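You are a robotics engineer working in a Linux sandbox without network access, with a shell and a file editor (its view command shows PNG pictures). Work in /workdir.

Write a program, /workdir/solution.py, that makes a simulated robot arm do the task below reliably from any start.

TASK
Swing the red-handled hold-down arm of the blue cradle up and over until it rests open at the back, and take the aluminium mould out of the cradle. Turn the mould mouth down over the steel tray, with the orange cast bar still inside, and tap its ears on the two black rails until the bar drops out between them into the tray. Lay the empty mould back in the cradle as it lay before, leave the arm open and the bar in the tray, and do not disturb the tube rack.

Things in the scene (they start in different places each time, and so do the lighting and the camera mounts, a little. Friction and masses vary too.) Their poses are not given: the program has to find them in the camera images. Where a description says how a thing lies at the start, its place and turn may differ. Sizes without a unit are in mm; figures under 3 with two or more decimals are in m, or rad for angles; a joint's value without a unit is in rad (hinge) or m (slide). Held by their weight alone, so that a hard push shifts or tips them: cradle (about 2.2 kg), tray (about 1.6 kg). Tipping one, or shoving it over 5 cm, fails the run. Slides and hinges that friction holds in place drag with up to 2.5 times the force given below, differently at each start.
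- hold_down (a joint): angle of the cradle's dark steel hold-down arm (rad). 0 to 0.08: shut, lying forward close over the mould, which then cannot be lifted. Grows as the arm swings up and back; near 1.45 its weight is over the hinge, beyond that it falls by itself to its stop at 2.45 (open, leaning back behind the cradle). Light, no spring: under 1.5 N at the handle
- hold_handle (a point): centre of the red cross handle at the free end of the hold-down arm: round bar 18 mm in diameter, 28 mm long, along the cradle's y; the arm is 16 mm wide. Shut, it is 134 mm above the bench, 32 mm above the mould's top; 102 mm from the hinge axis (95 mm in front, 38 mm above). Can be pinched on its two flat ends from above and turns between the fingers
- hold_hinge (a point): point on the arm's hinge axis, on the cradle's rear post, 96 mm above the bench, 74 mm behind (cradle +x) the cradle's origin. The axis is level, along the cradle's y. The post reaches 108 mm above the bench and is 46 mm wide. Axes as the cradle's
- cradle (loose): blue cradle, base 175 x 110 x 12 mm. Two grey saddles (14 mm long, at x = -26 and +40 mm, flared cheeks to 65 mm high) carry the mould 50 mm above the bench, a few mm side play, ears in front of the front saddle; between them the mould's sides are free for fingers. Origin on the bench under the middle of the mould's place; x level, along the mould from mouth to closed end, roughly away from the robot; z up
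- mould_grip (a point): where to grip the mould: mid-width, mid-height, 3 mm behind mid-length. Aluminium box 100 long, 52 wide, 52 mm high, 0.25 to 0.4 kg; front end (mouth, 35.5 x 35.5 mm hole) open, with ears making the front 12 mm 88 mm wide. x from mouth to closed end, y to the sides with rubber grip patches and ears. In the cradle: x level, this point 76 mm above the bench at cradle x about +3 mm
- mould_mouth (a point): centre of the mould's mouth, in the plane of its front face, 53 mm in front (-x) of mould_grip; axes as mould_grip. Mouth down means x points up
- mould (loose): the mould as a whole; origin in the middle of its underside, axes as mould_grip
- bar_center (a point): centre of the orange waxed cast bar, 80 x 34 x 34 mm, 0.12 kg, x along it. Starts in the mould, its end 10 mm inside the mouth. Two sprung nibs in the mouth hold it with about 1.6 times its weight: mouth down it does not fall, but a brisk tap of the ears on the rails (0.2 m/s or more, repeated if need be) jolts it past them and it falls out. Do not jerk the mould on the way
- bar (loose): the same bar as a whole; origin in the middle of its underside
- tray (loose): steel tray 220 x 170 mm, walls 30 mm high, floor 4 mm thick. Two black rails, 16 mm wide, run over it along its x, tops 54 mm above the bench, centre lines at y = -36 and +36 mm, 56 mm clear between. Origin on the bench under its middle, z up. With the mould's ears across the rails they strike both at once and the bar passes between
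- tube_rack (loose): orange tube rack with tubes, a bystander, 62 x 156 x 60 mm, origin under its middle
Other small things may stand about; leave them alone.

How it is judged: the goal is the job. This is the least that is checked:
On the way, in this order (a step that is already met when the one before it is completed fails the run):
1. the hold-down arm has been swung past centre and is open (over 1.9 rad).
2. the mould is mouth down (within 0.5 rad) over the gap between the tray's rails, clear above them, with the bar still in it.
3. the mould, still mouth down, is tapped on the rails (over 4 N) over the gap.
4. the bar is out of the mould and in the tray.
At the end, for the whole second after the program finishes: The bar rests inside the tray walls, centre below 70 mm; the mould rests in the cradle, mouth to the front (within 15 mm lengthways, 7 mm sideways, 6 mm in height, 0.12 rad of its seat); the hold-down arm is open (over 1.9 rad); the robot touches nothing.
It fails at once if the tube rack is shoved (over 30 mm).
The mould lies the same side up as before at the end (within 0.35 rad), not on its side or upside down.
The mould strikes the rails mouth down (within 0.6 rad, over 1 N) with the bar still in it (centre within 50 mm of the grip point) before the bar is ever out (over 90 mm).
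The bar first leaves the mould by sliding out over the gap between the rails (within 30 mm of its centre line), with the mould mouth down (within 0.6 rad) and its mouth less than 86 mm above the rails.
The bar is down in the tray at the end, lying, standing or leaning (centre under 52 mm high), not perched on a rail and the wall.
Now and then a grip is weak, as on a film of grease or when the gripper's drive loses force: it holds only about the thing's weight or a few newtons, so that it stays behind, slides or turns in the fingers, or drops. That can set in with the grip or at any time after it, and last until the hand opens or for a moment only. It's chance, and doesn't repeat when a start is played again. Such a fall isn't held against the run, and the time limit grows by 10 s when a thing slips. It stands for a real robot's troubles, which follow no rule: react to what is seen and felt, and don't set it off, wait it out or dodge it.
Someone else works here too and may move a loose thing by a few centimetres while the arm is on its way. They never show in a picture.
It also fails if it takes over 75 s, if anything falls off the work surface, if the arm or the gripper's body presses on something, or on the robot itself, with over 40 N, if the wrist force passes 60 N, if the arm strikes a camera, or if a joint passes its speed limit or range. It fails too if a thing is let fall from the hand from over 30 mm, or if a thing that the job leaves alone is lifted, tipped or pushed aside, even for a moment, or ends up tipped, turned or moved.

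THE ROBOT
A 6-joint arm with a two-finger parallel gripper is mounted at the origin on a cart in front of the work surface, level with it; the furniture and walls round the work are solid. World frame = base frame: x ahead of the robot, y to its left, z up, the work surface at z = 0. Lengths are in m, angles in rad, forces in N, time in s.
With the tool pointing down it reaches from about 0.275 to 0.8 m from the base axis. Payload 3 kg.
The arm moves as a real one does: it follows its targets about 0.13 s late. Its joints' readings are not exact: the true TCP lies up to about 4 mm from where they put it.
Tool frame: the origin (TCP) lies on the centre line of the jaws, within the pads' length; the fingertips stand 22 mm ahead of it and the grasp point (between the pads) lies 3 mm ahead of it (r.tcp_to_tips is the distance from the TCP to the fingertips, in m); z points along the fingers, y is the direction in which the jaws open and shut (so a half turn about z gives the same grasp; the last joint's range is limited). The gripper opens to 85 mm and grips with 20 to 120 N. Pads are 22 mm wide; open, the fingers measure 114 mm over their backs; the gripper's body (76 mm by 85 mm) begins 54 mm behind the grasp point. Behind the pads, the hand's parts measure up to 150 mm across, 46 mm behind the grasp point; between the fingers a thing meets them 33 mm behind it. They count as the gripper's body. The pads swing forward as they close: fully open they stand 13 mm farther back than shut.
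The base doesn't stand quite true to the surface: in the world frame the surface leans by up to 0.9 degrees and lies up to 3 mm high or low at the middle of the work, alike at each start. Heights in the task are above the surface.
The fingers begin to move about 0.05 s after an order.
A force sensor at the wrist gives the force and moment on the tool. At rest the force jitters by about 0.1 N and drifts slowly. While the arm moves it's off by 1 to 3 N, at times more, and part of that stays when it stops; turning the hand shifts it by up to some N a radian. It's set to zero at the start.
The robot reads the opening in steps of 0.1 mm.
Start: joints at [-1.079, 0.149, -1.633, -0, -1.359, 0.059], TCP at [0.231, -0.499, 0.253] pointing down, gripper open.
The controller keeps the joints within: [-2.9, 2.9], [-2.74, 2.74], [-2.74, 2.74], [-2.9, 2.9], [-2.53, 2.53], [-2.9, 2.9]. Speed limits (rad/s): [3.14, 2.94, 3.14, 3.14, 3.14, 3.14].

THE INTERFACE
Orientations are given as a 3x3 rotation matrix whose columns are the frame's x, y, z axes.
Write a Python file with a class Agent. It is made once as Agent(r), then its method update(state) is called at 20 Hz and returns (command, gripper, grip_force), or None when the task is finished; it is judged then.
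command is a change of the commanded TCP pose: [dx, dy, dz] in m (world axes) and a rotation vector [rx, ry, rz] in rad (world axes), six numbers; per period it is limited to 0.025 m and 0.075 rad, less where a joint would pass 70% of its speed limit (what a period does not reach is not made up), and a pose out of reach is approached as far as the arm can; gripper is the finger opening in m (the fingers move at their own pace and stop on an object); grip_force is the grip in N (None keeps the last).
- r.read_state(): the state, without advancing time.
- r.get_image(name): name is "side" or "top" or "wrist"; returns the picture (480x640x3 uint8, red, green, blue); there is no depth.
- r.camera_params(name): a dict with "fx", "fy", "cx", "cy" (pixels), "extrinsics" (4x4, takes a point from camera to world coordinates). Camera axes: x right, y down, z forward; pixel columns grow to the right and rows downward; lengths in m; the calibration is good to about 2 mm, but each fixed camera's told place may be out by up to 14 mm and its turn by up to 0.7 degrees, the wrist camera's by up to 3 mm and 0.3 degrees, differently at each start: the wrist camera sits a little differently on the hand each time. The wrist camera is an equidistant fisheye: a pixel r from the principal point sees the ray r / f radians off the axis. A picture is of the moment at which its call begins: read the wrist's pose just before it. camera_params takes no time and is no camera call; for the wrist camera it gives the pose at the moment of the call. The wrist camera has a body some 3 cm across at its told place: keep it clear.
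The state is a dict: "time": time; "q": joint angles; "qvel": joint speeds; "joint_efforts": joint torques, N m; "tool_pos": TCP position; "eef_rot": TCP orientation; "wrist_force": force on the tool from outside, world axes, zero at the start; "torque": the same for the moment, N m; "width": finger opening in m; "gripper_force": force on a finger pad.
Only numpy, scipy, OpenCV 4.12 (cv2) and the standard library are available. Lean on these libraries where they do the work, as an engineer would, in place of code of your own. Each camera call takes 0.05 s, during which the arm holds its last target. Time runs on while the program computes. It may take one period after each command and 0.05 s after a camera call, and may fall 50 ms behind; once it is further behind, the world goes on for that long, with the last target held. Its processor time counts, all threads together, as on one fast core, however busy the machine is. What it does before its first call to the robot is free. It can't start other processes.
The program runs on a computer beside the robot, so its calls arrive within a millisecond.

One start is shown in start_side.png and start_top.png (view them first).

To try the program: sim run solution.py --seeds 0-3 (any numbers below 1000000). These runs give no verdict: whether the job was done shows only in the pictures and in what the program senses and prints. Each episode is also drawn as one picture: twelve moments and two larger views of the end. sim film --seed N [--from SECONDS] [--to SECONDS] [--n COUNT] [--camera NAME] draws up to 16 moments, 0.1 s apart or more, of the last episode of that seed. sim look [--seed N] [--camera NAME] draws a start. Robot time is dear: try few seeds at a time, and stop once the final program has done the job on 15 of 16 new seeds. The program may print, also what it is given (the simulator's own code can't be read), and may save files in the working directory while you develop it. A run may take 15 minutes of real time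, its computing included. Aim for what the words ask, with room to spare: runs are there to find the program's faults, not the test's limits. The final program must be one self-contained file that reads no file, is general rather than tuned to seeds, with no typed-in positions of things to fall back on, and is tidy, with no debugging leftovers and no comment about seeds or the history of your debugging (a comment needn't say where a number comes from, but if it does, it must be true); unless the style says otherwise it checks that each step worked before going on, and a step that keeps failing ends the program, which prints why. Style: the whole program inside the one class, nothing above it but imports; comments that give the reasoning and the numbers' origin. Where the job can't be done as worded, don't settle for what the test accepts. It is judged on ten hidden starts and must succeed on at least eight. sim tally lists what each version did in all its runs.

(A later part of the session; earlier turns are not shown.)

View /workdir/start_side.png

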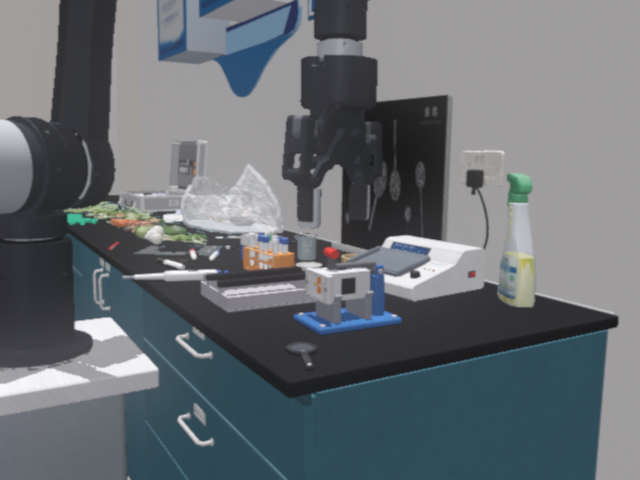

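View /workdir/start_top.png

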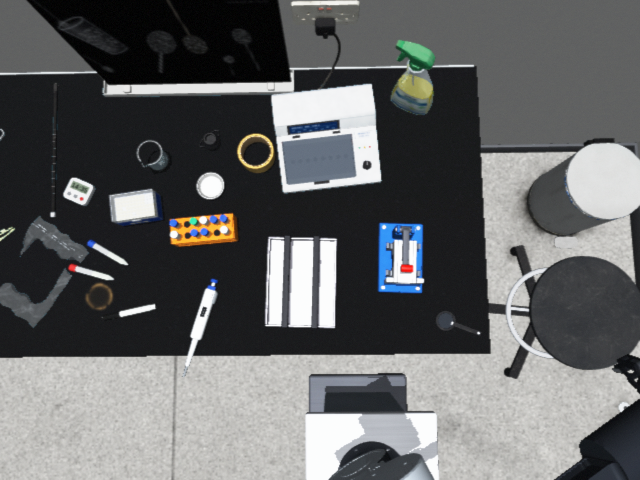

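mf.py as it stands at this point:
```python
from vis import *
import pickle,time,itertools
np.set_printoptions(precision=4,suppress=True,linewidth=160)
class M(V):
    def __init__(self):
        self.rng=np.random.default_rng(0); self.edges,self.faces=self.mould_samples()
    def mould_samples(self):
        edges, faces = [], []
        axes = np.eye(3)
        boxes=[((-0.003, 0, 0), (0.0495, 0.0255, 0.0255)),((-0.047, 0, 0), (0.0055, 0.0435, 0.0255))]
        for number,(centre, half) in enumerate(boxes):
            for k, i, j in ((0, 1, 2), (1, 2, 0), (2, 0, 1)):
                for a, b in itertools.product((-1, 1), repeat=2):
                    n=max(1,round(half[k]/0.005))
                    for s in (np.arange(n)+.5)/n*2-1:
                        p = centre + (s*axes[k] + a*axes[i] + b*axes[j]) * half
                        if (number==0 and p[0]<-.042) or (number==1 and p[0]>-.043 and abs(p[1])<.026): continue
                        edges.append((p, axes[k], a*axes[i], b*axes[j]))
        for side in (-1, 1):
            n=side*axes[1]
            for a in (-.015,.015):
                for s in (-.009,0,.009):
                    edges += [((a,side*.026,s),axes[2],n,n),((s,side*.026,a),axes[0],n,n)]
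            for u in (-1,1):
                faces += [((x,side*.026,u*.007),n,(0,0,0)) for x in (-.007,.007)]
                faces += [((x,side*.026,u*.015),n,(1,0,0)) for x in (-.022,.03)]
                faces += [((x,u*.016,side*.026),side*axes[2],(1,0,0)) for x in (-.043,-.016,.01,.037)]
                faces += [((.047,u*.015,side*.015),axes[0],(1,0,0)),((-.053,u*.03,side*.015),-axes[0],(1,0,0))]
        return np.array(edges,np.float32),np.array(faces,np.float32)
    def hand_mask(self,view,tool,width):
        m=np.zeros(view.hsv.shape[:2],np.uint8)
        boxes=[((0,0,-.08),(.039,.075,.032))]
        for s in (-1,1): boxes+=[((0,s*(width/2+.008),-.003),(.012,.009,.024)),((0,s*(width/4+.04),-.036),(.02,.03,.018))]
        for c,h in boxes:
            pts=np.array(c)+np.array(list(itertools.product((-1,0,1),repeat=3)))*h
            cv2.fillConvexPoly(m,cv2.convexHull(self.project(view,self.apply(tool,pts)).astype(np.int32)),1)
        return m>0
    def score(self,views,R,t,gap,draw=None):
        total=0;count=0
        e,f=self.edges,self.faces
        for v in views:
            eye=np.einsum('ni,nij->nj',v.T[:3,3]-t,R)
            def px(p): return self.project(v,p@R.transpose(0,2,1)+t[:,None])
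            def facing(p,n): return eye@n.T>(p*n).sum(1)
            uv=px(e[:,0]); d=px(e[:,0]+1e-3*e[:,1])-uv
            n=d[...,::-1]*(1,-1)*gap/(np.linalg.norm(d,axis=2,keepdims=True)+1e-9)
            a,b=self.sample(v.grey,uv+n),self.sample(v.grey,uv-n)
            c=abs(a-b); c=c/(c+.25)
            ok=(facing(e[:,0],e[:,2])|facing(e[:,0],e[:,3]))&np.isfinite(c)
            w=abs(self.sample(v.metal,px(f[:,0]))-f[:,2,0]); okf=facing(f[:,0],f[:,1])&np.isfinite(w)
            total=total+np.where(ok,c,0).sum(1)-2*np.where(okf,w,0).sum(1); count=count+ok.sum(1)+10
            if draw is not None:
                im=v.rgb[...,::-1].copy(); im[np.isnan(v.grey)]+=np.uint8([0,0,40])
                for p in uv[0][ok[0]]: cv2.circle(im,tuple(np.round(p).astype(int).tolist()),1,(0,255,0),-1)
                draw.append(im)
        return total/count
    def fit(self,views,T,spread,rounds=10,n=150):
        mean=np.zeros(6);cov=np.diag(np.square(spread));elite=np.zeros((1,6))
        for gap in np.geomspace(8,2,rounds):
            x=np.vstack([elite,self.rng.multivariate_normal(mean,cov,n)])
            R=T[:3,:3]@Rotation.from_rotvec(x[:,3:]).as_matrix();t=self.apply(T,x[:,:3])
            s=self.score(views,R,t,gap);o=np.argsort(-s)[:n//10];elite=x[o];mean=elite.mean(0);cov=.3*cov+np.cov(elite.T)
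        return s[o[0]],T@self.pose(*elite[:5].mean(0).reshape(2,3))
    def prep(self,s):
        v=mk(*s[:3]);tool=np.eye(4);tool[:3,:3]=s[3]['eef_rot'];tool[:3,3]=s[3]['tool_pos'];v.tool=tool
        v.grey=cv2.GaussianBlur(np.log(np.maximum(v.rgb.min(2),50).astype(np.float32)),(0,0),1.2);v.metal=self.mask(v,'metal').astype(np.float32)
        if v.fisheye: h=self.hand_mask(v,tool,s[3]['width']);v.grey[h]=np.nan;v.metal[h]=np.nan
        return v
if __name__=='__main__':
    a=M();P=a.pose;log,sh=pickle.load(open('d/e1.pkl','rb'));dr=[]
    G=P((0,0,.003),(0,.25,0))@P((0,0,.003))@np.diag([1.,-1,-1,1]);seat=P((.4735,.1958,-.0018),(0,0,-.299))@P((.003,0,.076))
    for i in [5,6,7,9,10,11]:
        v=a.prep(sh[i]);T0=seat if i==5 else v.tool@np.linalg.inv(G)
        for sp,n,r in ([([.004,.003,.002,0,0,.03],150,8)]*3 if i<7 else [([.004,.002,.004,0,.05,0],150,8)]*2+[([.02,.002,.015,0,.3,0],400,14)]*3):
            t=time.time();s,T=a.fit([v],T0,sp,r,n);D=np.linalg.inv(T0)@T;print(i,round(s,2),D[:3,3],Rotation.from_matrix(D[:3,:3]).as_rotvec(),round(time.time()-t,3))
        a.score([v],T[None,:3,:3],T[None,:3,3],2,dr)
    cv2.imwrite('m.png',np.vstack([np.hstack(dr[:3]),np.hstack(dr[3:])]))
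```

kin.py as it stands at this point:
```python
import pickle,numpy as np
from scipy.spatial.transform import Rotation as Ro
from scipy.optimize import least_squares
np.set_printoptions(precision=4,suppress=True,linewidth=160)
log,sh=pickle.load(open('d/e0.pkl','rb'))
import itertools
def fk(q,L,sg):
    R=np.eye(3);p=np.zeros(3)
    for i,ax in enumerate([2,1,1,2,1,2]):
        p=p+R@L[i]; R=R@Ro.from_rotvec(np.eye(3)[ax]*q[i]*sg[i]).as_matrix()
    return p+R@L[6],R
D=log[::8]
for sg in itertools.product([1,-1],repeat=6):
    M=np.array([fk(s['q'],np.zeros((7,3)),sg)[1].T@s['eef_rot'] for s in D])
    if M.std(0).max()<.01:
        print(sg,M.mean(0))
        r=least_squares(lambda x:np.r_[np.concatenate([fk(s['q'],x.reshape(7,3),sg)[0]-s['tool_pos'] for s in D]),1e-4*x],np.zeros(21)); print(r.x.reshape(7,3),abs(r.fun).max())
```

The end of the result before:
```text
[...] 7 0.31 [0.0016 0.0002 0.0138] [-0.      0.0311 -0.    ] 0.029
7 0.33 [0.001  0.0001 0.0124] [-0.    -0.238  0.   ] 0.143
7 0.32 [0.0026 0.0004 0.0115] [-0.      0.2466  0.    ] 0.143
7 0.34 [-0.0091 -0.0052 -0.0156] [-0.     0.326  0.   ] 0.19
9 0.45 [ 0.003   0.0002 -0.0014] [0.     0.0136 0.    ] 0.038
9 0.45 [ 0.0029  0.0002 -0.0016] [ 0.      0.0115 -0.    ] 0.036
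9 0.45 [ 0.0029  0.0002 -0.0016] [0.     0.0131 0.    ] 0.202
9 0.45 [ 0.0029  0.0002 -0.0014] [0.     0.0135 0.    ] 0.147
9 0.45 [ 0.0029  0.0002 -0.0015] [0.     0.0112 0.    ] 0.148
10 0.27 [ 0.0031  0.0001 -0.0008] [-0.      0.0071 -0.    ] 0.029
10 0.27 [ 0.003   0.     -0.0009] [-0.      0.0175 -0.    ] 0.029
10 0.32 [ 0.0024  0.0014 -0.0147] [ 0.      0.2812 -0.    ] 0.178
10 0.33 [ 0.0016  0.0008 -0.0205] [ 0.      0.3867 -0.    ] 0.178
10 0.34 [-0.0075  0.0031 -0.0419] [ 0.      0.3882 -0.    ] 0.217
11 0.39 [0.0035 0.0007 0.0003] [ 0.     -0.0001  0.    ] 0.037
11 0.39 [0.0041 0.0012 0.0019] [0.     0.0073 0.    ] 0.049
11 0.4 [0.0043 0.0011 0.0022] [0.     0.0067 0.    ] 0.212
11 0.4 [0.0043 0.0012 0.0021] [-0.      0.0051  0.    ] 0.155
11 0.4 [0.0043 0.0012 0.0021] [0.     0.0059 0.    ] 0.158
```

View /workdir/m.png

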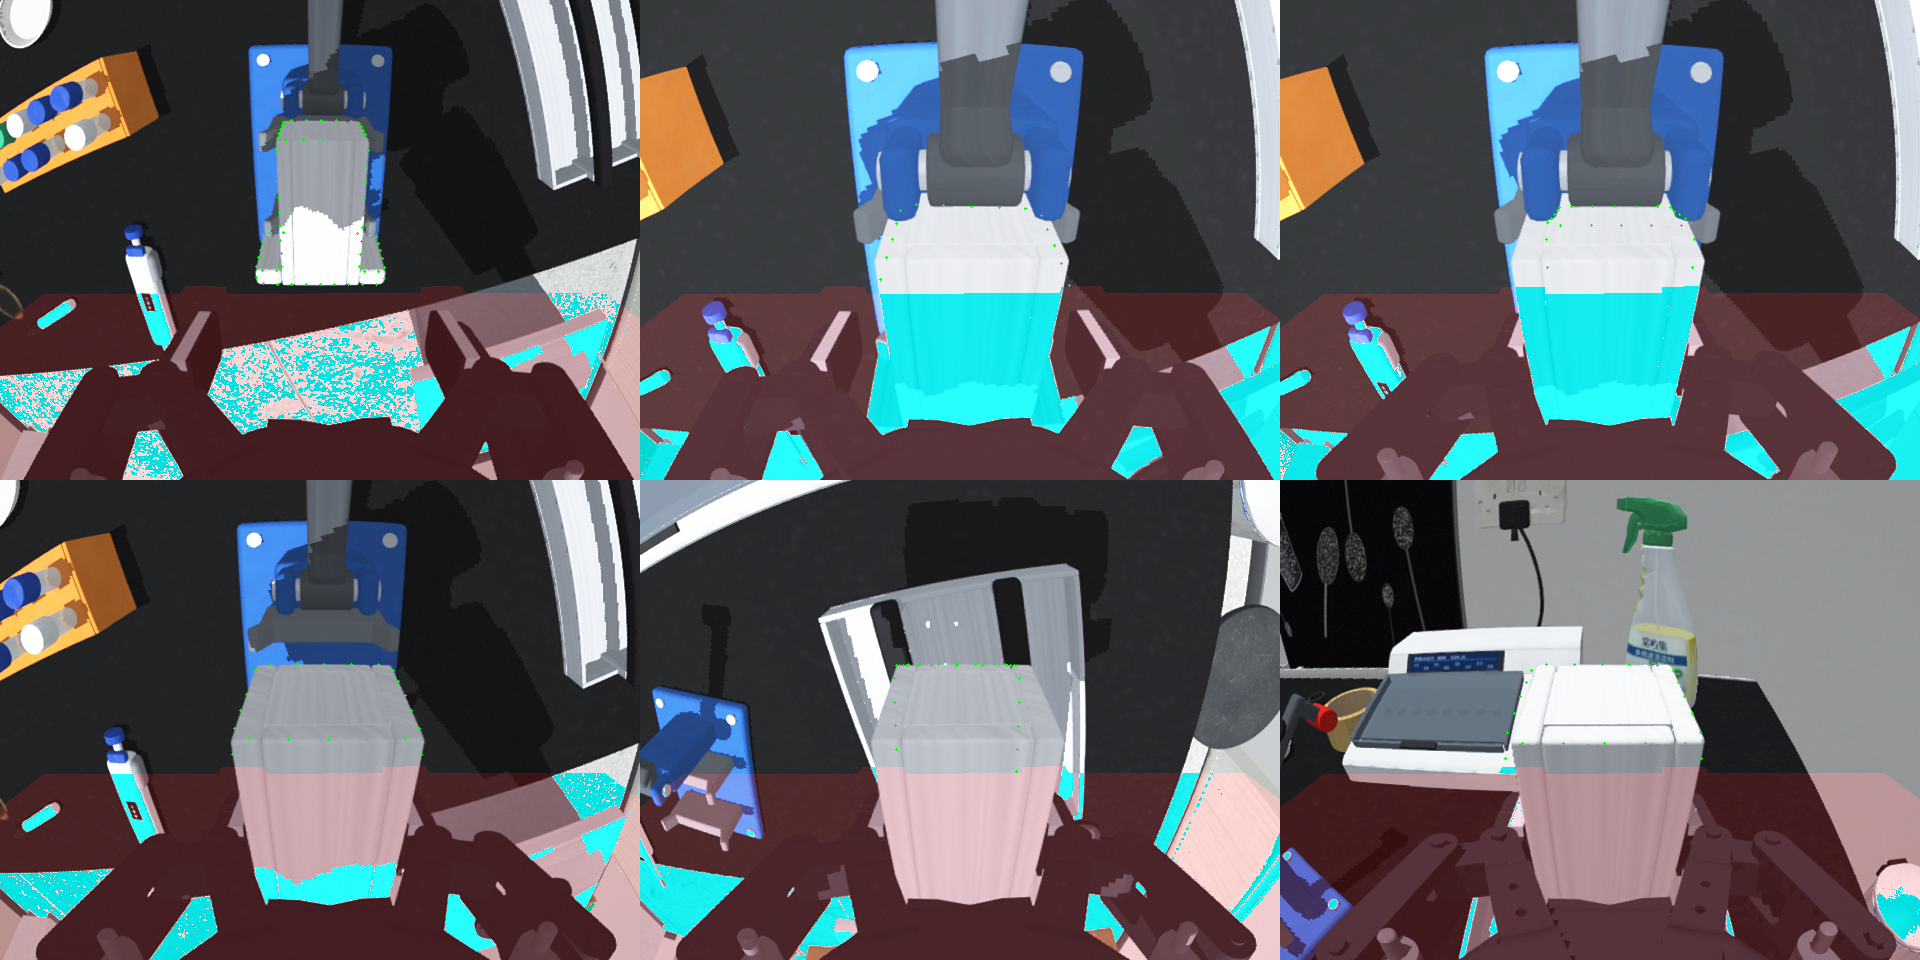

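```bash
cd /workdir; cat > solution.py <<'E'
from itertools import product
from types import SimpleNamespace

import cv2
import numpy as np
from scipy.spatial.transform import Rotation


class Agent:
    """Opens the cradle, knocks the bar out of the mould and lays the mould back.

    The job is one generator that yields a command per period. Poses are 4x4
    matrices. A mould pose has its origin at the grip point. Sizes are those of
    the task sheet unless a comment says that they were measured.
    """

    class Trouble(Exception):
        """A step did not work; the message says why."""

    PERIOD = 0.05

    # Outline models: (centre, half size, +1 if of the thing's colour, -1 if dark).
    # The cradle's base is a little undersize because its edges are rounded; its
    # offset from the origin and the rails' depth were taken from wrist pictures.
    CRADLE = SimpleNamespace(name="cradle", colour="blue", boxes=[
        ((0.0175, 0, 0.006), (0.087, 0.0545, 0.005), 1)])
    TRAY = SimpleNamespace(name="tray", colour="metal", boxes=[
        ((0, 0, 0.015), (0.110, 0.085, 0.015), 1),
        ((0, 0.036, 0.049), (0.110, 0.008, 0.005), -1),
        ((0, -0.036, 0.049), (0.110, 0.008, 0.005), -1)])
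    # HSV ranges, wide enough for shadow and for the wrist camera's auto exposure.
    COLOURS = {"blue": [((92, 110, 60), (118, 255, 255))],
               "metal": [((0, 0, 75), (180, 70, 255))],
               "red": [((0, 150, 60), (5, 255, 255)), ((174, 150, 60), (180, 255, 255))],
               "orange": [((7, 110, 80), (28, 255, 255))]}

    SEAT = (0.003, 0, 0.076)    # grip point of the seated mould, cradle frame
    ON_RAILS = 0.054 + 0.053    # height of the grip point with the ears on the rails
    # The hand leans back by this much on the mould. Mouth down, that keeps the
    # wrist above the rails; much more would bring the camera onto the open arm.
    LEAN = 0.25
    # Height of the grip point in transit: a standing bar reaches 84 mm, the
    # turning mould sweeps 59 mm, and 22 mm is spare.
    CARRY = 0.165
    # With the hand level, the elbow nears its limit inside this radius.
    TURN_RADIUS = 0.56
    # The TCP lies this far to the right of the arm's plane (fitted to joint readings).
    WRIST_OFFSET = 0.0324
    GRIP = 80.0                 # N; holds the mould still in the fingers during a tap
    RUN_UP = 0.045              # of a tap; also frees a standing bar (30 mm above the rails)

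    def __init__(self, r):
        self.r = r
        self.rng = np.random.default_rng(0)
        self.mould_edges, self.mould_faces = self.mould_samples()
        self.state = r.read_state()
        self.target = self.tool()   # the commanded TCP pose
        self.opening, self.squeeze = 0.085, 20.0
        self.cradle = self.tray = None
        self.tray_from_top = None   # the tray as the top camera, with its own error, sees it
        self.seat = None            # where the mould lay, cradle frame
        self.mould = None           # where the mould was last known, world frame
        self.held = None            # the mould in the tool frame while it is held
        self.astray = False         # the mould is neither held nor seated
        self.bar_out = False
        self.job = self.run()

    def update(self, state):
        self.state = state
        return next(self.job, None)

    # ------------------------------------------------------------------ the job

    def run(self):
        try:
            yield from self.retry(self.survey, 2)
            yield from self.retry(self.open_hold_down, 4)
            yield from self.retry(self.empty_mould, 6)
            print("Done: the bar is in the tray, the mould is seated, the arm is open.")
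        except self.Trouble as trouble:
            print("Stopped:", trouble)

    def retry(self, step, tries):
        for _ in range(tries):
            try:
                return (yield from step())
            except self.Trouble as trouble:
                reason = f"{step.__name__}: {trouble}"
                print(f"{self.state['time']:.1f} s, {reason}")
        raise self.Trouble(f"{reason} (failed {tries} times)")

    def survey(self):
        """Rough places from the top camera, searched over the bench within reach."""
        yield from self.wait(self.PERIOD)
        view, ahead = self.look("top"), self.pose((0.55, 0, 0))
        self.cradle = self.locate(view, self.CRADLE, ahead, (0.25, 0.5), 0.8)
        self.tray = self.tray_from_top = self.locate(view, self.TRAY, ahead, (0.25, 0.5), 0.8)

    def open_hold_down(self):
        def pinch(angle):
            # The handle sits low on the pads: the fingertips stay above the mould,
            # and the arm's elbow has room between the fingers when it comes over.
            return self.cradle @ self.pose(self.handle(angle) + (0, 0, 0.010), (np.pi, 0, 0))

        yield from self.let_go(0.06)
        view = yield from self.hover(lambda: self.raised(pinch(0), 0.045))
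        start = self.arm_angle(view)
        if start > 2.0:
            return
        if start < 0.25:    # short of its balance point the arm can only be lying shut
            start = 0.0
        yield from self.move(pinch(start), 0.1)
        yield from self.settle()
        self.expect_cradle_unmoved()
        rest = self.force()
        yield from self.close_on(0.028, 20.0, "handle")

        # Stop 0.07 rad short of the stop and let the arm's weight do the rest. The
        # path gives way to forces beyond the sensor's 3 N error, to spare the cradle.
        give = np.zeros(3)
        for u in self.ease(2.6):
            load = self.force() - rest
            give += 4e-5 * (load - np.clip(load, -3, 3))
            yield self.command(self.pose(give) @ pinch(start + u * (2.38 - start)))
            if self.state["width"] < 0.023 or np.linalg.norm(load) > 35:
                break
        yield from self.wait(0.25)
        yield from self.let_go(0.06)
        yield from self.wait(0.2)
        if self.arm_angle(self.look("wrist")) < 2.1:
            raise self.Trouble("the arm did not stay open")

    def empty_mould(self):
        """Carries on from whatever state an earlier try has left."""
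        if self.held is None:
            yield from self.pick_up()
        if not self.bar_out and not self.hand_level() and not self.held_squarely():
            yield from self.lay_back()      # the cradle is the place to take a new grip
            yield from self.pick_up()
        if not self.bar_out:
            yield from self.bring_over_rails()
            yield from self.knock_out()
        yield from self.lay_back()
        yield from self.check_bar()

    def pick_up(self):
        yield from self.let_go(0.08)
        if self.astray:
            yield from self.find_stray_mould()
            grasp = yield from self.approach_stray_mould()
        else:
            above = self.raised(self.pose(self.SEAT), 0.095) @ self.grasp()
            view = yield from self.hover(lambda: self.cradle @ above)
            score, self.mould = self.fit_mould([view], self.cradle @ self.pose(self.SEAT),
                                               (0.008, 0.003, 0.002, 0, 0, 0.03))
            if score < 0.3:
                self.astray = True
                raise self.Trouble("the mould is not in its seat")
            if self.seat is None:
                # Kept as seen, so that the camera's errors cancel on the way back.
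                # 1 mm is added to the 5 mm between the ears and the front saddle.
                seen = (np.linalg.inv(self.cradle) @ self.mould)[:3, 3] - self.SEAT
                self.seat = self.pose(np.clip(seen, -0.004, 0.004) * (1, 0, 1)
                                      + self.SEAT - (0.001, 0, 0))
            grasp = self.mould @ self.grasp()
        yield from self.move(grasp, 0.11)
        yield from self.settle()
        if not self.astray:
            self.expect_cradle_unmoved()
        yield from self.grip_mould()
        self.astray = False
        # Slowly out of the cheeks (15 mm): the arm strays some mm when it starts fast.
        yield from self.move(self.raised(self.target, 0.02), 0.06)
        yield from self.move(self.raised(self.target, max(self.CARRY - self.mould[2, 3], 0)), 0.15)
        yield from self.settle()
        self.check_hold(self.look("wrist"))

    def grip_mould(self):
        yield from self.close_on(0.052, self.GRIP, "mould")
        self.held = np.linalg.inv(self.tool()) @ self.mould

    def bring_over_rails(self):
        """Measures the tray with the wrist camera, then turns the mould mouth down.

        Mouth down, only the top camera sees the tray. It is too coarse to aim by,
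        but it tells whether the tray has been moved and must be measured again.
        """
        for _ in range(3):
            if not self.hand_level():
                yield from self.move(self.turning_pose(False, self.CARRY))
                yield from self.settle()
                self.tray = self.locate(self.look("wrist"), self.TRAY, self.tray)
                yield from self.turn(True, self.CARRY)
            yield from self.move(self.over_rails(self.RUN_UP))
            yield from self.settle()
            before = self.tray_from_top
            self.tray_from_top = self.locate(self.look("top"), self.TRAY, before)
            if self.near(before, self.tray_from_top, 0.004, 0.04):
                return
            yield from self.turn(False, self.CARRY)
        raise self.Trouble("the tray keeps moving")

    def knock_out(self):
        for attempt in range(4):
            if self.check_hold(self.look("wrist")) or self.grip_is_weak():
                yield from self.regrip_on_rails()
            # The rails' height is felt, since the blow depends on the last millimetre.
            rails = yield from self.touch_down(self.over_rails, 0.006, -0.015)
            ready = self.over_rails(rails + self.RUN_UP)
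            yield from self.move(ready, 0.12)
            full = yield from self.weigh()

            # Four periods at about 0.25 m/s. The lagging arm would coast to a halt on
            # the rails, so the target dips below them for one period, more each time.
            dip = 0.005 + 0.0015 * attempt
            for height in np.linspace(self.RUN_UP, -dip, 5)[1:]:
                yield self.command(self.over_rails(rails + height))
            yield self.command(self.over_rails(rails + 0.001))
            yield from self.wait(0.55)

            yield from self.move(ready, 0.08)
            lost = full - (yield from self.weigh())
            # The bar weighs 1.2 N, the mould at least 2.4 N.
            if lost > 2.2:
                yield from self.regrip_on_rails()
                lost = full - (yield from self.weigh())
            if lost > 0.65:
                self.bar_out = True
                return
        # The scale may have missed it: lay the mould back and let the cameras decide.
        self.bar_out = True

    def regrip_on_rails(self):
        """Stands the mould on its ears and takes a fresh grip on the patches."""
        print(f"{self.state['time']:.1f} s, the mould slips; taking a new grip on the rails")
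        self.check_hold(self.look("wrist"))
        yield from self.touch_down(self.over_rails, 0.008, -0.02)
        self.check_hold(self.look("wrist"))
        self.held, self.opening = None, 0.07
        yield from self.wait(0.35)
        yield from self.move(self.mould @ self.grasp(), 0.1)
        yield from self.settle()
        yield from self.grip_mould()
        yield from self.move(self.raised(self.target, self.RUN_UP), 0.08)

    def lay_back(self):
        def over_seat(height):
            return self.raised(self.cradle @ self.seat, height) @ np.linalg.inv(self.held)

        if self.hand_level():
            yield from self.turn(False, self.CARRY)
        for _ in range(3):
            view = yield from self.hover(lambda: over_seat(self.CARRY - self.SEAT[2]), 0.25)
            if not self.check_hold(view):
                break
        yield from self.move(over_seat(0.024), 0.15)    # the cheeks reach 15 mm
        yield from self.settle()
        self.expect_cradle_unmoved()
        height = yield from self.touch_down(over_seat, 0.005, -0.015)
        if height > 0.009:
            yield from self.move(self.raised(self.target, 0.06), 0.1)
            raise self.Trouble("the mould caught on the cradle above its seat")
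        yield from self.let_go(0.08)
        yield from self.settle()
        view = self.look("wrist")
        self.cradle = self.locate(view, self.CRADLE, self.cradle)
        seat = self.cradle @ self.seat
        score, self.mould = self.fit_mould([view], seat, (0.005, 0.003, 0.003, 0.03, 0.03, 0.03))
        if score < 0.3 or not self.near(seat, self.mould, 0.008, 0.09):
            self.astray = True
            raise self.Trouble("the mould does not lie in its seat")

    def check_bar(self):
        if self.bar_in_tray(self.look("top"), self.tray_from_top):
            return
        yield from self.move(self.tray @ self.pose((-0.02, 0, 0.22), (np.pi, 0, 0)))
        yield from self.settle()
        view = self.look("wrist")
        self.tray = self.locate(view, self.TRAY, self.tray)
        self.bar_out = self.bar_in_tray(view, self.tray)
        if not self.bar_out:
            raise self.Trouble("the bar is not in the tray")

    # ------------------------------------------------------- a mould that got away

    def find_stray_mould(self):
        """Looks from three sides; each black grip patch seen starts a full pose search."""
        if self.hand_level():
            yield from self.turn(False, 0.22)
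        last = self.mould
        spot = self.pose((*last[:2, 3], 0.06))
        views = []
        for lean in ((0.6, 0, 0), (0, 0.35, 0), (-0.6, 0, 0)):
            yield from self.move(spot @ self.pose(rotvec=lean)
                                 @ self.pose((-0.02, 0, 0.21), (np.pi, 0, 0)), 0.4)
            yield from self.settle()
            views.append(self.look("wrist"))
        guesses = [self.cradle @ self.pose(self.SEAT)]
        for view in views:
            for pixel in self.patches(view):
                if np.linalg.norm(self.on_plane(view, pixel, 0.06) - spot[:3, 3]) < 0.2:
                    guesses += self.poses_behind_patch(views, view, pixel)
        rough = [self.fit_mould(views, T, [0.006] * 3 + [0.15] * 3, 6, 80) for T in guesses]
        rough.sort(key=lambda fit: -fit[0])
        score, found = max((self.fit_mould(views, T, [0.004] * 3 + [0.08] * 3) for _, T in rough[:3]),
                           key=lambda fit: fit[0])
        if score < 0.15:
            raise self.Trouble("the mould is nowhere to be seen")
        # Top and underside look alike: take the one that needs the smaller tumble.
        self.mould = max(found, found @ self.pose(rotvec=(np.pi, 0, 0)),
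                         key=lambda T: np.trace(T[:3, :3].T @ last[:3, :3]))
        if self.mould[2, 0] > 0.8:      # standing on its mouth: any orange seen is outside it
            self.bar_out |= any(self.bar_in_tray(view, self.tray) for view in views)

    def approach_stray_mould(self):
        """Goes above a grasp for the mould as it lies, and returns that grasp."""
        pitch = np.arctan2(self.mould[2, 0], self.mould[2, 2])      # pi/2 is mouth down
        if not -1.0 < pitch < 1.9 or abs(self.mould[2, 1]) > 0.8:
            raise self.Trouble("the mould has fallen so that its patches cannot be gripped")
        standing = pitch > 1.2
        grasp = self.mould @ self.grasp(np.clip(self.LEAN + pitch, -0.45, self.LEAN))
        for _ in range(17):
            if self.fingers_clear(grasp):
                break
            grasp = grasp @ self.pose((0, 0, -0.002))
        else:   # further out, under 10 mm of the pads would be on the mould
            raise self.Trouble("there is no room for the fingers beside the mould")
        if standing:
            yield from self.turn(True, 0.22)
        yield from self.move(self.raised(grasp, 0.21 - grasp[2, 3]), 0.3)
        if not standing:
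            yield from self.move(self.pose(0.05 * self.mould[:3, 2]) @ grasp)
        yield from self.settle()
        return grasp

    def fingers_clear(self, grasp):
        """Whether the open fingers miss rails, walls, saddles, post and bench by 3 mm."""
        half = self.opening / 2
        fingers = self.apply(grasp, list(product(
            (-0.011, 0, 0.011), (-half - 0.015, -half, half, half + 0.015), (-0.015, 0.003, 0.021))))
        # (frame, centre x, centre |y|, half length, half width, top)
        blocks = [(self.tray, 0, 0.036, 0.11, 0.008, 0.054), (self.tray, 0, 0.083, 0.11, 0.005, 0.03),
                  (self.tray, 0.108, 0, 0.005, 0.085, 0.03), (self.tray, -0.108, 0, 0.005, 0.085, 0.03),
                  (self.cradle, -0.026, 0, 0.007, 0.04, 0.065), (self.cradle, 0.04, 0, 0.007, 0.04, 0.065),
                  (self.cradle, 0.074, 0, 0.012, 0.023, 0.108), (self.cradle, 0.0175, 0, 0.088, 0.055, 0.012)]
        for frame, x, y, length, width, top in blocks:
            p = self.apply(np.linalg.inv(frame), fingers)
            outside = np.max([abs(p[:, 0] - x) - length, abs(abs(p[:, 1]) - y) - width, p[:, 2] - top], 0)
            if outside.min() < 0.003 or p[:, 2].min() < 0.005:
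                return False
        return True

    # ------------------------------------------------------------ poses of the job

    def handle(self, angle):
        """Centre of the red handle in the cradle's frame."""
        return self.apply(self.pose((0.074, 0, 0.096), (0, angle, 0)), (-0.095, 0, 0.038))

    def grasp(self, lean=LEAN):
        """The tool in the mould's frame; 3 mm high, so that the knuckles miss its top."""
        return self.pose((0, 0, 0.003), (0, lean, 0)) @ self.pose((0, 0, 0.003), (np.pi, 0, 0))

    def tapping_place(self):
        """The mould standing on the rails: mid-tray, or further out if the elbow needs it."""
        along = np.clip(self.TURN_RADIUS - np.hypot(*self.tray[:2, 3]), 0, 0.055)
        return self.tray @ self.pose((along, 0, self.ON_RAILS), (0, -np.pi / 2, 0))

    def over_rails(self, height):
        return self.raised(self.tapping_place(), height) @ np.linalg.inv(self.held)

    def turning_pose(self, mouth_down, height):
        """An end of the quarter turn, above the tray.

        The turn takes joint 5 through zero, a singularity. Made exactly in the arm's
        plane, it needs no motion of joints 4 and 6 and passes smoothly.
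        """
        x, y = self.tapping_place()[:2, 3]
        out = max(self.TURN_RADIUS / np.hypot(x, y), 1)
        yaw = np.arctan2(y, x) + np.arcsin(self.WRIST_OFFSET / (out * np.hypot(x, y)))
        return (self.pose((out * x, out * y, height), (0, 0, yaw))
                @ self.pose(rotvec=(0, -np.pi / 2 * mouth_down, 0)) @ self.grasp())

    def hand_level(self):
        return self.state["q"][4] > 0

    def held_squarely(self):
        return self.near(self.held, np.linalg.inv(self.grasp()), 0.007, 0.1) and not self.grip_is_weak()

    def grip_is_weak(self):
        return self.state["gripper_force"] < 0.5 * self.squeeze

    # ---------------------------------------------------------- moving and feeling

    def command(self, target):
        """One period's command. Also notices at once when the mould has left the hand."""
        if self.held is not None:
            self.mould = self.tool() @ self.held
            if self.state["width"] < 0.046:
                self.lose_mould()
        change = self.difference(self.target, target)
        self.target = target
        return change, self.opening, self.squeeze

    def lose_mould(self):
        seat = self.apply(self.cradle, self.SEAT)
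        self.astray = np.linalg.norm(self.mould[:2, 3] - seat[:2]) > 0.015
        self.held = None
        raise self.Trouble("the mould slipped out of the fingers")

    def ease(self, seconds):
        """Shares of the way, one per period, starting and ending without a jerk."""
        return 0.5 - 0.5 * np.cos(np.linspace(0, np.pi, int(seconds / self.PERIOD) + 2)[1:])

    def wait(self, seconds):
        for _ in range(round(seconds / self.PERIOD)):
            yield self.command(self.target)

    def move(self, goal, speed=0.25, limit=25.0):
        """Straight move at a mean speed; 1 rad counts as 0.28 m. Backs off from a bump."""
        start, rest = self.target, self.force()
        way = self.difference(start, goal)
        length = max(np.linalg.norm(way[:3]), 0.28 * np.linalg.norm(way[3:]))
        if length < 1e-4:
            return
        for u in self.ease(0.25 + length / speed):
            pose = self.pose(rotvec=u * way[3:]) @ start
            pose[:3, 3] = start[:3, 3] + u * way[:3]
            yield self.command(pose)
            if np.linalg.norm(self.force() - rest) > limit:
                back = way[:3] * min(1, 0.02 / length)
                yield self.command(self.tool())
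                yield from self.move(self.pose(-back) @ self.target, limit=np.inf)
                raise self.Trouble("the hand met something on its way")

    def settle(self):
        """Lets the arm catch up, and makes good what the controller's limits cut off."""
        goal = self.target
        for _ in range(3):
            yield from self.wait(0.25)
            for _ in range(10):
                if np.abs(self.state["qvel"]).max() < 0.02:
                    break
                yield from self.wait(self.PERIOD)
            if self.near(self.tool(), goal, 0.005, 0.02):
                return
            self.target = self.tool()
            yield from self.move(goal, 0.1)
        self.target = self.tool()
        raise self.Trouble("the arm cannot reach its goal")

    def hover(self, pose, speed=0.45):
        """Goes to pose(), which depends on the cradle, until the cradle is seen there."""
        for _ in range(4):
            yield from self.move(pose(), speed)
            yield from self.settle()
            view, before = self.look("wrist"), self.cradle
            self.cradle = self.locate(view, self.CRADLE, before)
            if self.near(before, self.cradle, 0.005, 0.04):
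                return view
        raise self.Trouble("the cradle keeps moving")

    def turn(self, mouth_down, height):
        yield from self.move(self.turning_pose(not mouth_down, height))
        yield from self.move(self.turning_pose(mouth_down, height))

    def let_go(self, opening):
        """Opens the hand and lifts its tips above the open arm (about 165 mm)."""
        self.held, self.opening = None, opening
        if self.state["gripper_force"] > 0.5 or self.state["width"] < 0.055:
            yield from self.wait(0.35)
        if self.target[2, 3] < 0.195:
            yield from self.move(self.raised(self.target, 0.195 - self.target[2, 3]), 0.17)

    def close_on(self, width, force, name):
        """The pads swing forward as they shut, so they land softly before they squeeze."""
        self.squeeze = 20.0
        while self.opening > width - 0.002:
            self.opening -= 0.006 if self.opening > width + 0.010 else 0.0015
            yield from self.wait(self.PERIOD)
        self.opening = width - 0.015
        yield from self.wait(0.1)
        for self.squeeze in np.linspace(20.0, force, 4):
            yield self.command(self.raised(self.target, 0.0002))
        yield from self.wait(0.15)
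        if abs(self.state["width"] - width) > 0.004:
            raise self.Trouble(f"the fingers missed the {name}")

    def touch_down(self, pose, start, end):
        """Lowers the mould along pose(height) until it is borne; returns that height.

        Between start and end it creeps at 8 mm/s, which keeps the lagging arm's push small.
        """
        def height_of(T):
            return T[2, 3] - pose(0)[2, 3]

        height = max(height_of(self.target), start)
        yield from self.move(pose(height), 0.1)
        recent = [self.force()[2]] * 8
        while height > end:
            height -= np.clip(0.3 * (height - start), 0.0004, 0.002)
            yield self.command(pose(height))
            recent.append(self.force()[2])
            if recent[-1] - np.median(recent[-12:]) > 3.5:
                height = height_of(self.tool())
                yield self.command(pose(height))
                yield from self.wait(0.1)
                return height
        yield from self.move(pose(self.RUN_UP), 0.1)
        raise self.Trouble("the mould met no support")

    def weigh(self):
        """Downward load at rest. Only differences at one pose mean anything."""
        yield from self.wait(0.35)
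        readings = []
        for _ in range(6):
            yield from self.wait(self.PERIOD)
            readings.append(-self.force()[2])
        return np.mean(readings)

    def force(self):
        return np.array(self.state["wrist_force"])

    def tool(self):
        T = self.pose(self.state["tool_pos"])
        T[:3, :3] = self.state["eef_rot"]
        return T

    # ---------------------------------------------------------------------- seeing

    def look(self, name):
        """A picture and its camera. `blind` is NaN where the hand hides the scene, else 0."""
        self.state = self.r.read_state()
        camera = self.r.camera_params(name)
        rgb = self.r.get_image(name)
        view = SimpleNamespace(
            T=np.array(camera["extrinsics"]), fisheye=name == "wrist", tool=self.tool(),
            f=np.array([camera["fx"], camera["fy"]]), c=np.array([camera["cx"], camera["cy"]]),
            hsv=cv2.cvtColor(rgb, cv2.COLOR_RGB2HSV), blind=np.zeros(rgb.shape[:2], np.float32))
        if view.fisheye:
            # Palm, pads and links, sized to cover them in the wrist picture.
            half = self.state["width"] / 2
            parts = [((0, 0, -0.095), (0.039, 0.06, 0.017))]
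            for side in (-1, 1):
                parts += [((0, side * (half + 0.007), -0.003), (0.012, 0.007, 0.023)),
                          ((0, side * (half + 0.012), -0.05), (0.018, 0.02, 0.025))]
            for centre, size in parts:
                view.blind[self.box_cover(view, view.tool, centre, size)] = np.nan
        view.metal = self.mask(view, "metal") + view.blind
        # The log of the weakest channel: edges count alike in light and shadow, and blue is dark.
        grey = np.log(np.maximum(rgb.min(2), 50).astype(np.float32))
        view.grey = cv2.GaussianBlur(grey, (0, 0), 1.2) + view.blind
        return view

    def mask(self, view, colour):
        return np.max([cv2.inRange(view.hsv, *bounds) for bounds in self.COLOURS[colour]], 0) // 255

    def box_cover(self, view, T, centre, half):
        points = centre + np.array(list(product((-1, 0, 1), repeat=3))) * half
        hull = cv2.convexHull(self.project(view, self.apply(T, points)).astype(np.int32))
        return cv2.fillConvexPoly(np.zeros(view.blind.shape, np.uint8), hull, 1) > 0

    def arm_angle(self, view):
        """The angle at which the handle's centre falls deepest inside a red blob."""
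        angles = np.arange(-0.1, 2.6, 0.02)
        centres = self.apply(self.cradle, [self.handle(angle) for angle in angles])
        depth = cv2.distanceTransform(self.mask(view, "red"), cv2.DIST_L2, 3)
        inside = np.nan_to_num(self.sample(depth, self.project(view, centres)))
        if inside.max() < 2:
            raise self.Trouble("the red handle is not in view")
        return angles[inside.argmax()]

    def bar_in_tray(self, view, tray):
        within = self.box_cover(view, tray, (0, 0, 0.03), (0.105, 0.075, 0.025))
        # Even end on, the bar covers some 200 pixels of the top camera's picture.
        return self.mask(view, "orange")[within].sum() > 80

    def expect_cradle_unmoved(self):
        seen = self.locate(self.look("wrist"), self.CRADLE, self.cradle)
        if not self.near(seen, self.cradle, 0.007, 0.06):
            self.cradle = seen
            raise self.Trouble("the cradle has been moved")

    # ----------------------------------------------------- seeing: cradle and tray

    def locate(self, view, thing, guess, reach=(0.08, 0.08), turn=0.4):
        """Pose of a thing that stands on the bench within reach and turn of the guess."""
        image = self.mask(view, thing.colour) + view.blind
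        if self.held is not None:
            image[self.box_cover(view, view.tool @ self.held, (0, 0, 0), (0.052, 0.029, 0.029))] = np.nan
        rough = self.match_outline(view, image, thing, guess, reach, turn)
        found, share = self.refine_outline(view, image, thing, rough)
        if share < 0.25:
            raise self.Trouble(f"the {thing.name} cannot be made out")
        return found

    def outline(self, view, thing, T):
        """Points on the boxes' silhouettes, and the directions in which the colour ends there."""
        points, normals = [], []
        for centre, half, sign in thing.boxes:
            eye = self.apply(np.linalg.inv(T), view.T[:3, 3]) - centre
            for (k, i, j), a, b in product(((0, 1, 2), (1, 2, 0), (2, 0, 1)), (-1, 1), (-1, 1)):
                if half[k] > 0.01 and (a * eye[i] > half[i]) != (b * eye[j] > half[j]):
                    along = np.arange(0.0025 - half[k], half[k], 0.005)
                    p = np.zeros((len(along), 3))
                    p[:, k], p[:, i], p[:, j] = along, a * half[i], b * half[j]
                    n = np.cross(p[0] - eye, np.eye(3)[k])
                    points.append(p + centre)
                    normals.append(np.tile(sign * np.sign(n @ p[0]) * n / np.linalg.norm(n), (len(p), 1)))
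        return np.vstack(points), np.vstack(normals)

    def match_outline(self, view, image, thing, guess, reach, turn):
        """Slides the outline over a bird's-eye map of the picture, at each of a set of turns."""
        cell, rim = 0.003, 60       # a template of 60 cells each way holds the tray
        level = guess[2, 3] + 2 * thing.boxes[0][0][2]
        cells = (np.array(reach) / cell).astype(int)
        x, y = np.meshgrid(*(c + cell * np.arange(-n - rim, n + rim + 1)
                             for c, n in zip(guess[:2, 3], cells)), indexing="ij")
        chart = self.sample(image, self.project(view, np.dstack([x, y, np.full_like(x, level)])))
        chart = np.nan_to_num(chart, nan=0.5)
        points, normals = self.outline(view, thing, guess)
        matches = []
        for yaw in np.arange(-turn, turn + 0.01, 0.04):
            turned = guess @ self.pose(rotvec=(0, 0, yaw))
            template = np.zeros((2 * rim + 1,) * 2, np.float32)
            for offset in (-0.005, -0.002, 0.002, 0.005):
                pixels = self.project(view, self.apply(turned, points + offset * normals))
                at = np.rint((self.on_plane(view, pixels, level) - guess[:3, 3])[:, :2] / cell)
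                np.add.at(template, tuple(np.clip(at + rim, 0, 2 * rim).astype(int).T), -np.sign(offset))
            _, score, _, best = cv2.minMaxLoc(cv2.matchTemplate(chart, template, cv2.TM_CCORR))
            matches.append((score, self.pose((*(cell * (best[::-1] - cells)), 0)) @ turned))
        return max(matches, key=lambda match: match[0])[1]

    def refine_outline(self, view, image, thing, T):
        """Pulls the outline onto the colour's edges; also returns the share that fits."""
        points, normals = self.outline(view, thing, T)
        # How far x, y, z and yaw may be off. The top camera is too far away to tell height.
        sigma = np.array([0.01, 0.01, 0.001 * view.fisheye, 0.1])

        def shifted(x):
            return T @ self.pose((x * sigma)[:3], (0, 0, x[3] * sigma[3]))

        def pixels(x, p=points):
            return self.project(view, self.apply(shifted(x), p))

        x = np.zeros(4)
        for span in (8, 5, 3, 3) if view.fisheye else (3, 3):
            at = pixels(x)
            out = pixels(x, points + 1e-4 * normals) - at
            out /= np.linalg.norm(out, axis=1, keepdims=True)
            steps = np.arange(-span, span + 1.0)
            profile = self.sample(image, at[:, None] + steps[:, None] * out[:, None])
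            seen = np.isfinite(profile).all(1)
            fall = np.clip(-np.diff(np.nan_to_num(profile), axis=1), 0, None)
            clean = seen & (abs(fall.sum(1) - 1) < 0.2)     # just one edge on the line
            if clean.sum() < 12:
                return T, 0.0
            edge = fall[clean] @ (steps[1:] - 0.5) / fall[clean].sum(1)
            fit = least_squares(lambda x: np.r_[((pixels(x) - at) * out).sum(1)[clean] - edge, x],
                                x, loss="cauchy", f_scale=span / 4, max_nfev=12)
            x = fit.x
        return shifted(x), (abs(fit.fun[:-4]) < 1.5).sum() / seen.sum()

    # ----------------------------------------------------------- seeing: the mould

    @staticmethod
    def mould_samples():
        """Edges as (point, direction, both faces' normals), faces as (point, normal, is metal)."""
        edges, faces, axes = [], [], np.eye(3)
        # Half a millimetre undersize for the rounded edges.
        body = ((-0.003, 0, 0), (0.0495, 0.0255, 0.0255))
        ears = ((-0.047, 0, 0), (0.0055, 0.0435, 0.0255))
        for box, (k, i, j), a, b in product((body, ears), ((0, 1, 2), (1, 2, 0), (2, 0, 1)),
                                            (-1, 1), (-1, 1)):
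            count = round(box[1][k] / 0.005)
            for s in (2 * np.arange(count) + 1) / count - 1:
                p = box[0] + (s * axes[k] + a * axes[i] + b * axes[j]) * box[1]
                buried = p[0] < -0.042 if box is body else p[0] > -0.043 and abs(p[1]) < 0.026
                if not buried:
                    edges.append((p, axes[k], a * axes[i], b * axes[j]))
        for side, a in product((-1, 1), repeat=2):
            y, normal = side * 0.026, side * axes[1]
            for s in (-0.009, 0, 0.009):    # the patches measure about 30 mm square
                edges += [((a * 0.015, y, s), axes[2], normal, normal),
                          ((s, y, a * 0.015), axes[0], normal, normal)]
            faces += [(x, y, a * 0.007, *normal, 0) for x in (-0.007, 0.007)]
            faces += [(x, y, a * 0.015, *normal, 1) for x in (-0.022, 0.03)]
            faces += [(x, a * 0.016, y, 0, 0, side, 1) for x in (-0.043, -0.016, 0.01, 0.037)]
            faces += [(0.047, a * 0.015, side * 0.015, 1, 0, 0, 1),
                      (-0.053, a * 0.03, side * 0.015, -1, 0, 0, 1)]
        return np.array(edges), np.array(faces)

    def mould_scores(self, views, R, t, gap):
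        """For many poses: contrast `gap` pixels across the edges, less wrongly coloured faces."""
        point, direction, first, second = self.mould_edges.transpose(1, 0, 2)
        spot, normal, metal = np.split(self.mould_faces, (3, 6), axis=1)
        total = count = 0
        for view in views:
            eye = np.einsum("ni,nij->nj", view.T[:3, 3] - t, R)

            def pixels(p):
                return self.project(view, p @ R.transpose(0, 2, 1) + t[:, None])

            def facing(p, n):
                return eye @ n.T > (p * n).sum(1)

            at = pixels(point)
            along = pixels(point + 1e-3 * direction) - at
            across = along[..., ::-1] * (gap, -gap) / (np.linalg.norm(along, axis=2, keepdims=True) + 1e-9)
            contrast = abs(self.sample(view.grey, at + across) - self.sample(view.grey, at - across))
            seen = (facing(point, first) | facing(point, second)) & np.isfinite(contrast)
            wrong = abs(self.sample(view.metal, pixels(spot)) - metal.T) * facing(spot, normal)
            total = total + np.nansum(seen * contrast / (contrast + 0.25), 1) - 2 * np.nansum(wrong, 1)
            count = count + seen.sum(1) + 10    # so that a pose cannot win by hiding its edges
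        return total / count

    def fit_mould(self, views, guess, spread, rounds=10, count=200):
        """Cross-entropy search round the guess; spread is in the mould's axes (m, rad)."""
        best, covariance = np.zeros((1, 6)), np.diag(np.square(spread))
        for gap in np.geomspace(8, 2, rounds):
            x = np.vstack([best, self.rng.multivariate_normal(best.mean(0), covariance, count)])
            R = guess[:3, :3] @ Rotation.from_rotvec(x[:, 3:]).as_matrix()
            scores = self.mould_scores(views, R, self.apply(guess, x[:, :3]), gap)
            best = x[np.argsort(-scores)[:count // 10]]
            covariance = 0.3 * covariance + np.cov(best.T)
        return scores.max(), guess @ self.pose(*best[:5].mean(0).reshape(2, 3))

    def check_hold(self, view):
        """Measures the mould between the pads, where it can slide and pitch; True if it has."""
        expected = view.tool @ self.held
        score, found = self.fit_mould([view], expected, (0.003, 0.002, 0.003, 0, 0.04, 0), 8, 120)
        if score < 0.33 or not self.near(expected, found, 0.004, 0.06):
            wide = self.fit_mould([view], expected, (0.02, 0.002, 0.015, 0, 0.35, 0), 14, 400)
            if wide[0] > score + 0.05:
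                score, found = wide
        if score < 0.1:
            self.lose_mould()
        slid = not self.near(expected, found, 0.005, 0.07)
        # Mouth down the background is cluttered, and small differences are not to be trusted.
        if slid or not self.hand_level():
            self.mould, self.held = found, np.linalg.inv(view.tool) @ found
        return slid

    def patches(self, view):
        """Centres of the dark blobs that have metal all round them."""
        _, labels, stats, centres = cv2.connectedComponentsWithStats(1 - self.mask(view, "metal"))
        sized = np.flatnonzero((stats[:, 4] > 100) & (stats[:, 4] < 2500))
        return [centres[k] for k in sized if view.hsv[..., 2][labels == k].mean() < 65]

    def poses_behind_patch(self, views, view, pixel, count=1500):
        """The likeliest of many random poses that put a grip patch at this pixel."""
        patch = self.on_plane(view, np.tile(pixel, (count, 1)), self.rng.uniform(0.02, 0.12, (count, 1)))
        angles = self.rng.uniform(-np.pi, np.pi, (count, 3))
        angles[:, 1] = self.rng.normal(0, 0.25, count)      # its ears keep it from rolling far
        R = Rotation.from_euler("ZXY", angles).as_matrix()
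        side = np.sign(((view.T[:3, 3] - patch) * R[:, :, 1]).sum(1, keepdims=True))
        t = patch - 0.026 * side * R[:, :, 1]
        best = np.argsort(-self.mould_scores(views, R, t, 10))[:4]
        return [self.pose(t[k], Rotation.from_matrix(R[k]).as_rotvec()) for k in best]

    # -------------------------------------------------------------------- geometry

    @staticmethod
    def pose(position=(0, 0, 0), rotvec=(0, 0, 0)):
        T = np.eye(4)
        T[:3, :3] = cv2.Rodrigues(np.array(rotvec, float))[0]
        T[:3, 3] = position
        return T

    def raised(self, T, height):
        return self.pose((0, 0, height)) @ T

    @staticmethod
    def apply(T, points):
        return np.asarray(points) @ T[:3, :3].T + T[:3, 3]

    @staticmethod
    def difference(A, B):
        """Shift and rotation vector, in world axes, that take A to B."""
        return np.r_[B[:3, 3] - A[:3, 3], Rotation.from_matrix(B[:3, :3] @ A[:3, :3].T).as_rotvec()]

    def near(self, A, B, distance, angle):
        way = self.difference(A, B)
        return np.linalg.norm(way[:3]) < distance and np.linalg.norm(way[3:]) < angle

    @staticmethod
    def project(view, points):
        p = (points - view.T[:3, 3]) @ view.T[:3, :3]
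        if view.fisheye:
            off_axis = np.sqrt(p[..., 0] ** 2 + p[..., 1] ** 2) + 1e-12
            scale = np.arctan2(off_axis, p[..., 2]) / off_axis
        else:
            scale = 1 / p[..., 2]
        return p[..., :2] * scale[..., None] * view.f + view.c

    @staticmethod
    def on_plane(view, pixels, height):
        xy = (np.atleast_2d(pixels) - view.c) / view.f
        off_axis = np.linalg.norm(xy, axis=1) + 1e-12
        depth = off_axis / np.tan(off_axis) if view.fisheye else np.ones(len(xy))
        rays = np.c_[xy, depth] @ view.T[:3, :3].T
        return view.T[:3, 3] + rays * (height - view.T[2, 3]) / rays[:, 2:]

    @staticmethod
    def sample(image, pixels):
        """Interpolated values of a float image; NaN outside it."""
        grid = pixels.reshape(-1, pixels.shape[-2], 2).astype(np.float32)
        return cv2.remap(image, grid, None, cv2.INTER_LINEAR, borderValue=np.nan).reshape(pixels.shape[:-1])
E
sed -i 's/^from scipy.spatial.transform import Rotation/from scipy.optimize import least_squares\n&/' solution.py
cat > tail.py <<'E'

import pickle,time,zlib
np.set_printoptions(precision=4,suppress=True,linewidth=170)
Base=Agent
def six(T): return np.r_[T[:3,3],Rotation.from_matrix(T[:3,:3]).as_rotvec()]
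class Rec:
    def __init__(s,r): s.r=r; s.sh=[]
    def __getattr__(s,k): return getattr(s.r,k)
    def get_image(s,n):
        p=s.r.camera_params(n); st=s.r.read_state(); im=s.r.get_image(n); s.sh.append((n,p,im,st)); return im
class Agent(Base):
    def __init__(s,r): s.log=[]; s.ph=''; super().__init__(Rec(r))
    def p(s,*a): print(f"{s.state['time']:.2f}",*a)
    def tag(s):
        return '%03d'%(zlib.crc32(np.array(s.r.camera_params('top')['extrinsics']).tobytes())%1000)
    def update(s,st):
        if not s.log: print('tag',s.tag())
        o=super().update(st); s.log.append(dict(st,cmd=s.target.copy(),op=s.opening))
        if o is None or len(s.log)%40==0: pickle.dump((s.log,s.r.sh),open(f'd/r{s.tag()}.pkl','wb'))
        if o is None:
            F=np.array([np.linalg.norm(l['wrist_force']) for l in s.log]); q=np.array([l['q'] for l in s.log])
            print('F>20:',[(round(s.log[i]['time'],1),int(F[i])) for i in range(1,len(F)-1) if F[i]>20 and F[i]==F[max(i-10,0):i+10].max()],'qmax',abs(q).max(0))
        return o
    def refine_outline(s,v,im,th,T):
        o=super().refine_outline(v,im,th,T)
        if VERB: s.p(len(s.r.sh)-1,th.name,six(o[0])[[0,1,2,5]],round(o[1],2))
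        return o
    def fit_mould(s,v,g,sp,*a):
        o=super().fit_mould(v,g,sp,*a)
        if len(v)==1: s.p(len(s.r.sh)-1,'mould',round(o[0],2),six(np.linalg.inv(g)@o[1]))
        elif not a: s.p(len(s.r.sh)-1,'stray',round(o[0],2),six(o[1]))
        return o
    def arm_angle(s,v): o=super().arm_angle(v); s.p('arm',o); return o
    def touch_down(s,*a): o=yield from super().touch_down(*a); s.p('touch',round(o,4)); return o
    def weigh(s): o=yield from super().weigh(); s.p('weigh',np.round(o,2),s.state['torque']); return o
VERB=1
E
cat solution.py tail.py > dbg.py; sim run dbg.py --seeds 0-2
```

```text
seed 0: stopped at 14.31 s: the force at the wrist passed 60 N (14.31 s, 0.11 s of it while the program computed)
  peaks (forces smoothed over 0.04 s; joint_speed as a share of its limit): {'wrist_N': 65.82, 'joint_speed': 0.42}
  printed:
    tag 826
    0.05 0 cradle [ 0.4863  0.1959  0.     -0.2915] 0.96
    0.05 0 tray [ 0.5377 -0.0795  0.      0.1068] 0.95
    3.51 1 cradle [ 0.4756  0.1939 -0.002  -0.2963] 0.77
    4.11 2 cradle [ 0.4754  0.1938 -0.0021 -0.2948] 0.76
    4.11 arm 0.24000000000000007
    5.16 3 cradle [ 0.4753  0.1937 -0.003  -0.2935] 0.73
    10.21 arm 2.4800000000000004
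    11.16 5 cradle [ 0.4738  0.1983 -0.0019 -0.3042] 0.75
    11.16 5 mould 0.57 [ 0.0033 -0.0009 -0.0009  0.      0.     -0.0006]
    12.61 6 cradle [ 0.474   0.198  -0.0031 -0.3038] 0.55
seed 1: stopped at 13.44 s: the force at the wrist passed 60 N (13.44 s, 0.18 s of it while the program computed)
  peaks (forces smoothed over 0.04 s; joint_speed as a share of its limit): {'wrist_N': 61.61, 'joint_speed': 0.32}
  printed:
    tag 075
    0.05 0 cradle [ 0.5457 -0.1444  0.      0.2685] 0.92
    0.05 0 tray [ 0.5406  0.1088  0.     -0.0475] 0.95
    2.53 1 cradle [ 0.5509 -0.1628 -0.006   0.2637] 0.74
    3.13 2 cradle [ 0.551  -0.163  -0.0058  0.2666] 0.78
    3.13 arm 0.22000000000000006
    4.13 3 cradle [ 0.5511 -0.163  -0.0063  0.2642] 0.75
    9.23 arm 2.5000000000000004
    10.28 5 cradle [ 0.549  -0.1616 -0.0051  0.2665] 0.79
    10.28 5 mould 0.55 [-0.0013 -0.0009 -0.0005  0.      0.     -0.0017]
    11.73 6 cradle [ 0.5493 -0.1615 -0.0062  0.268 ] 0.45
seed 2: stopped at 14.52 s: the force at the wrist passed 60 N (14.52 s, 0.09 s of it while the program computed)
  peaks (forces smoothed over 0.04 s; joint_speed as a share of its limit): {'wrist_N': 65.74, 'joint_speed': 0.39}
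  printed:
    tag 337
    0.05 0 cradle [ 0.5493  0.1956  0.     -0.2453] 0.97
    0.05 0 tray [ 0.5547 -0.0829  0.     -0.2245] 0.95
    3.59 1 cradle [ 0.5329  0.1888 -0.0038 -0.2506] 0.74
    4.19 2 cradle [ 0.5328  0.1887 -0.0041 -0.2524] 0.76
    4.19 arm 0.22000000000000006
    5.24 3 cradle [ 0.5327  0.1889 -0.0047 -0.2516] 0.72
    10.34 arm 2.5000000000000004
    11.29 5 cradle [ 0.5321  0.1913 -0.0038 -0.2638] 0.75
    11.29 5 mould 0.61 [ 0.002  -0.0003  0.0003  0.      0.     -0.0012]
    12.74 6 cradle [ 0.5324  0.1918 -0.0045 -0.2633] 0.51
seed 0 drawn, picture: /workdir/pics/film_5_0.png
seed 1 drawn, picture: /workdir/pics/film_5_1.png
seed 2 drawn, picture: /workdir/pics/film_5_2.png
3 run
```

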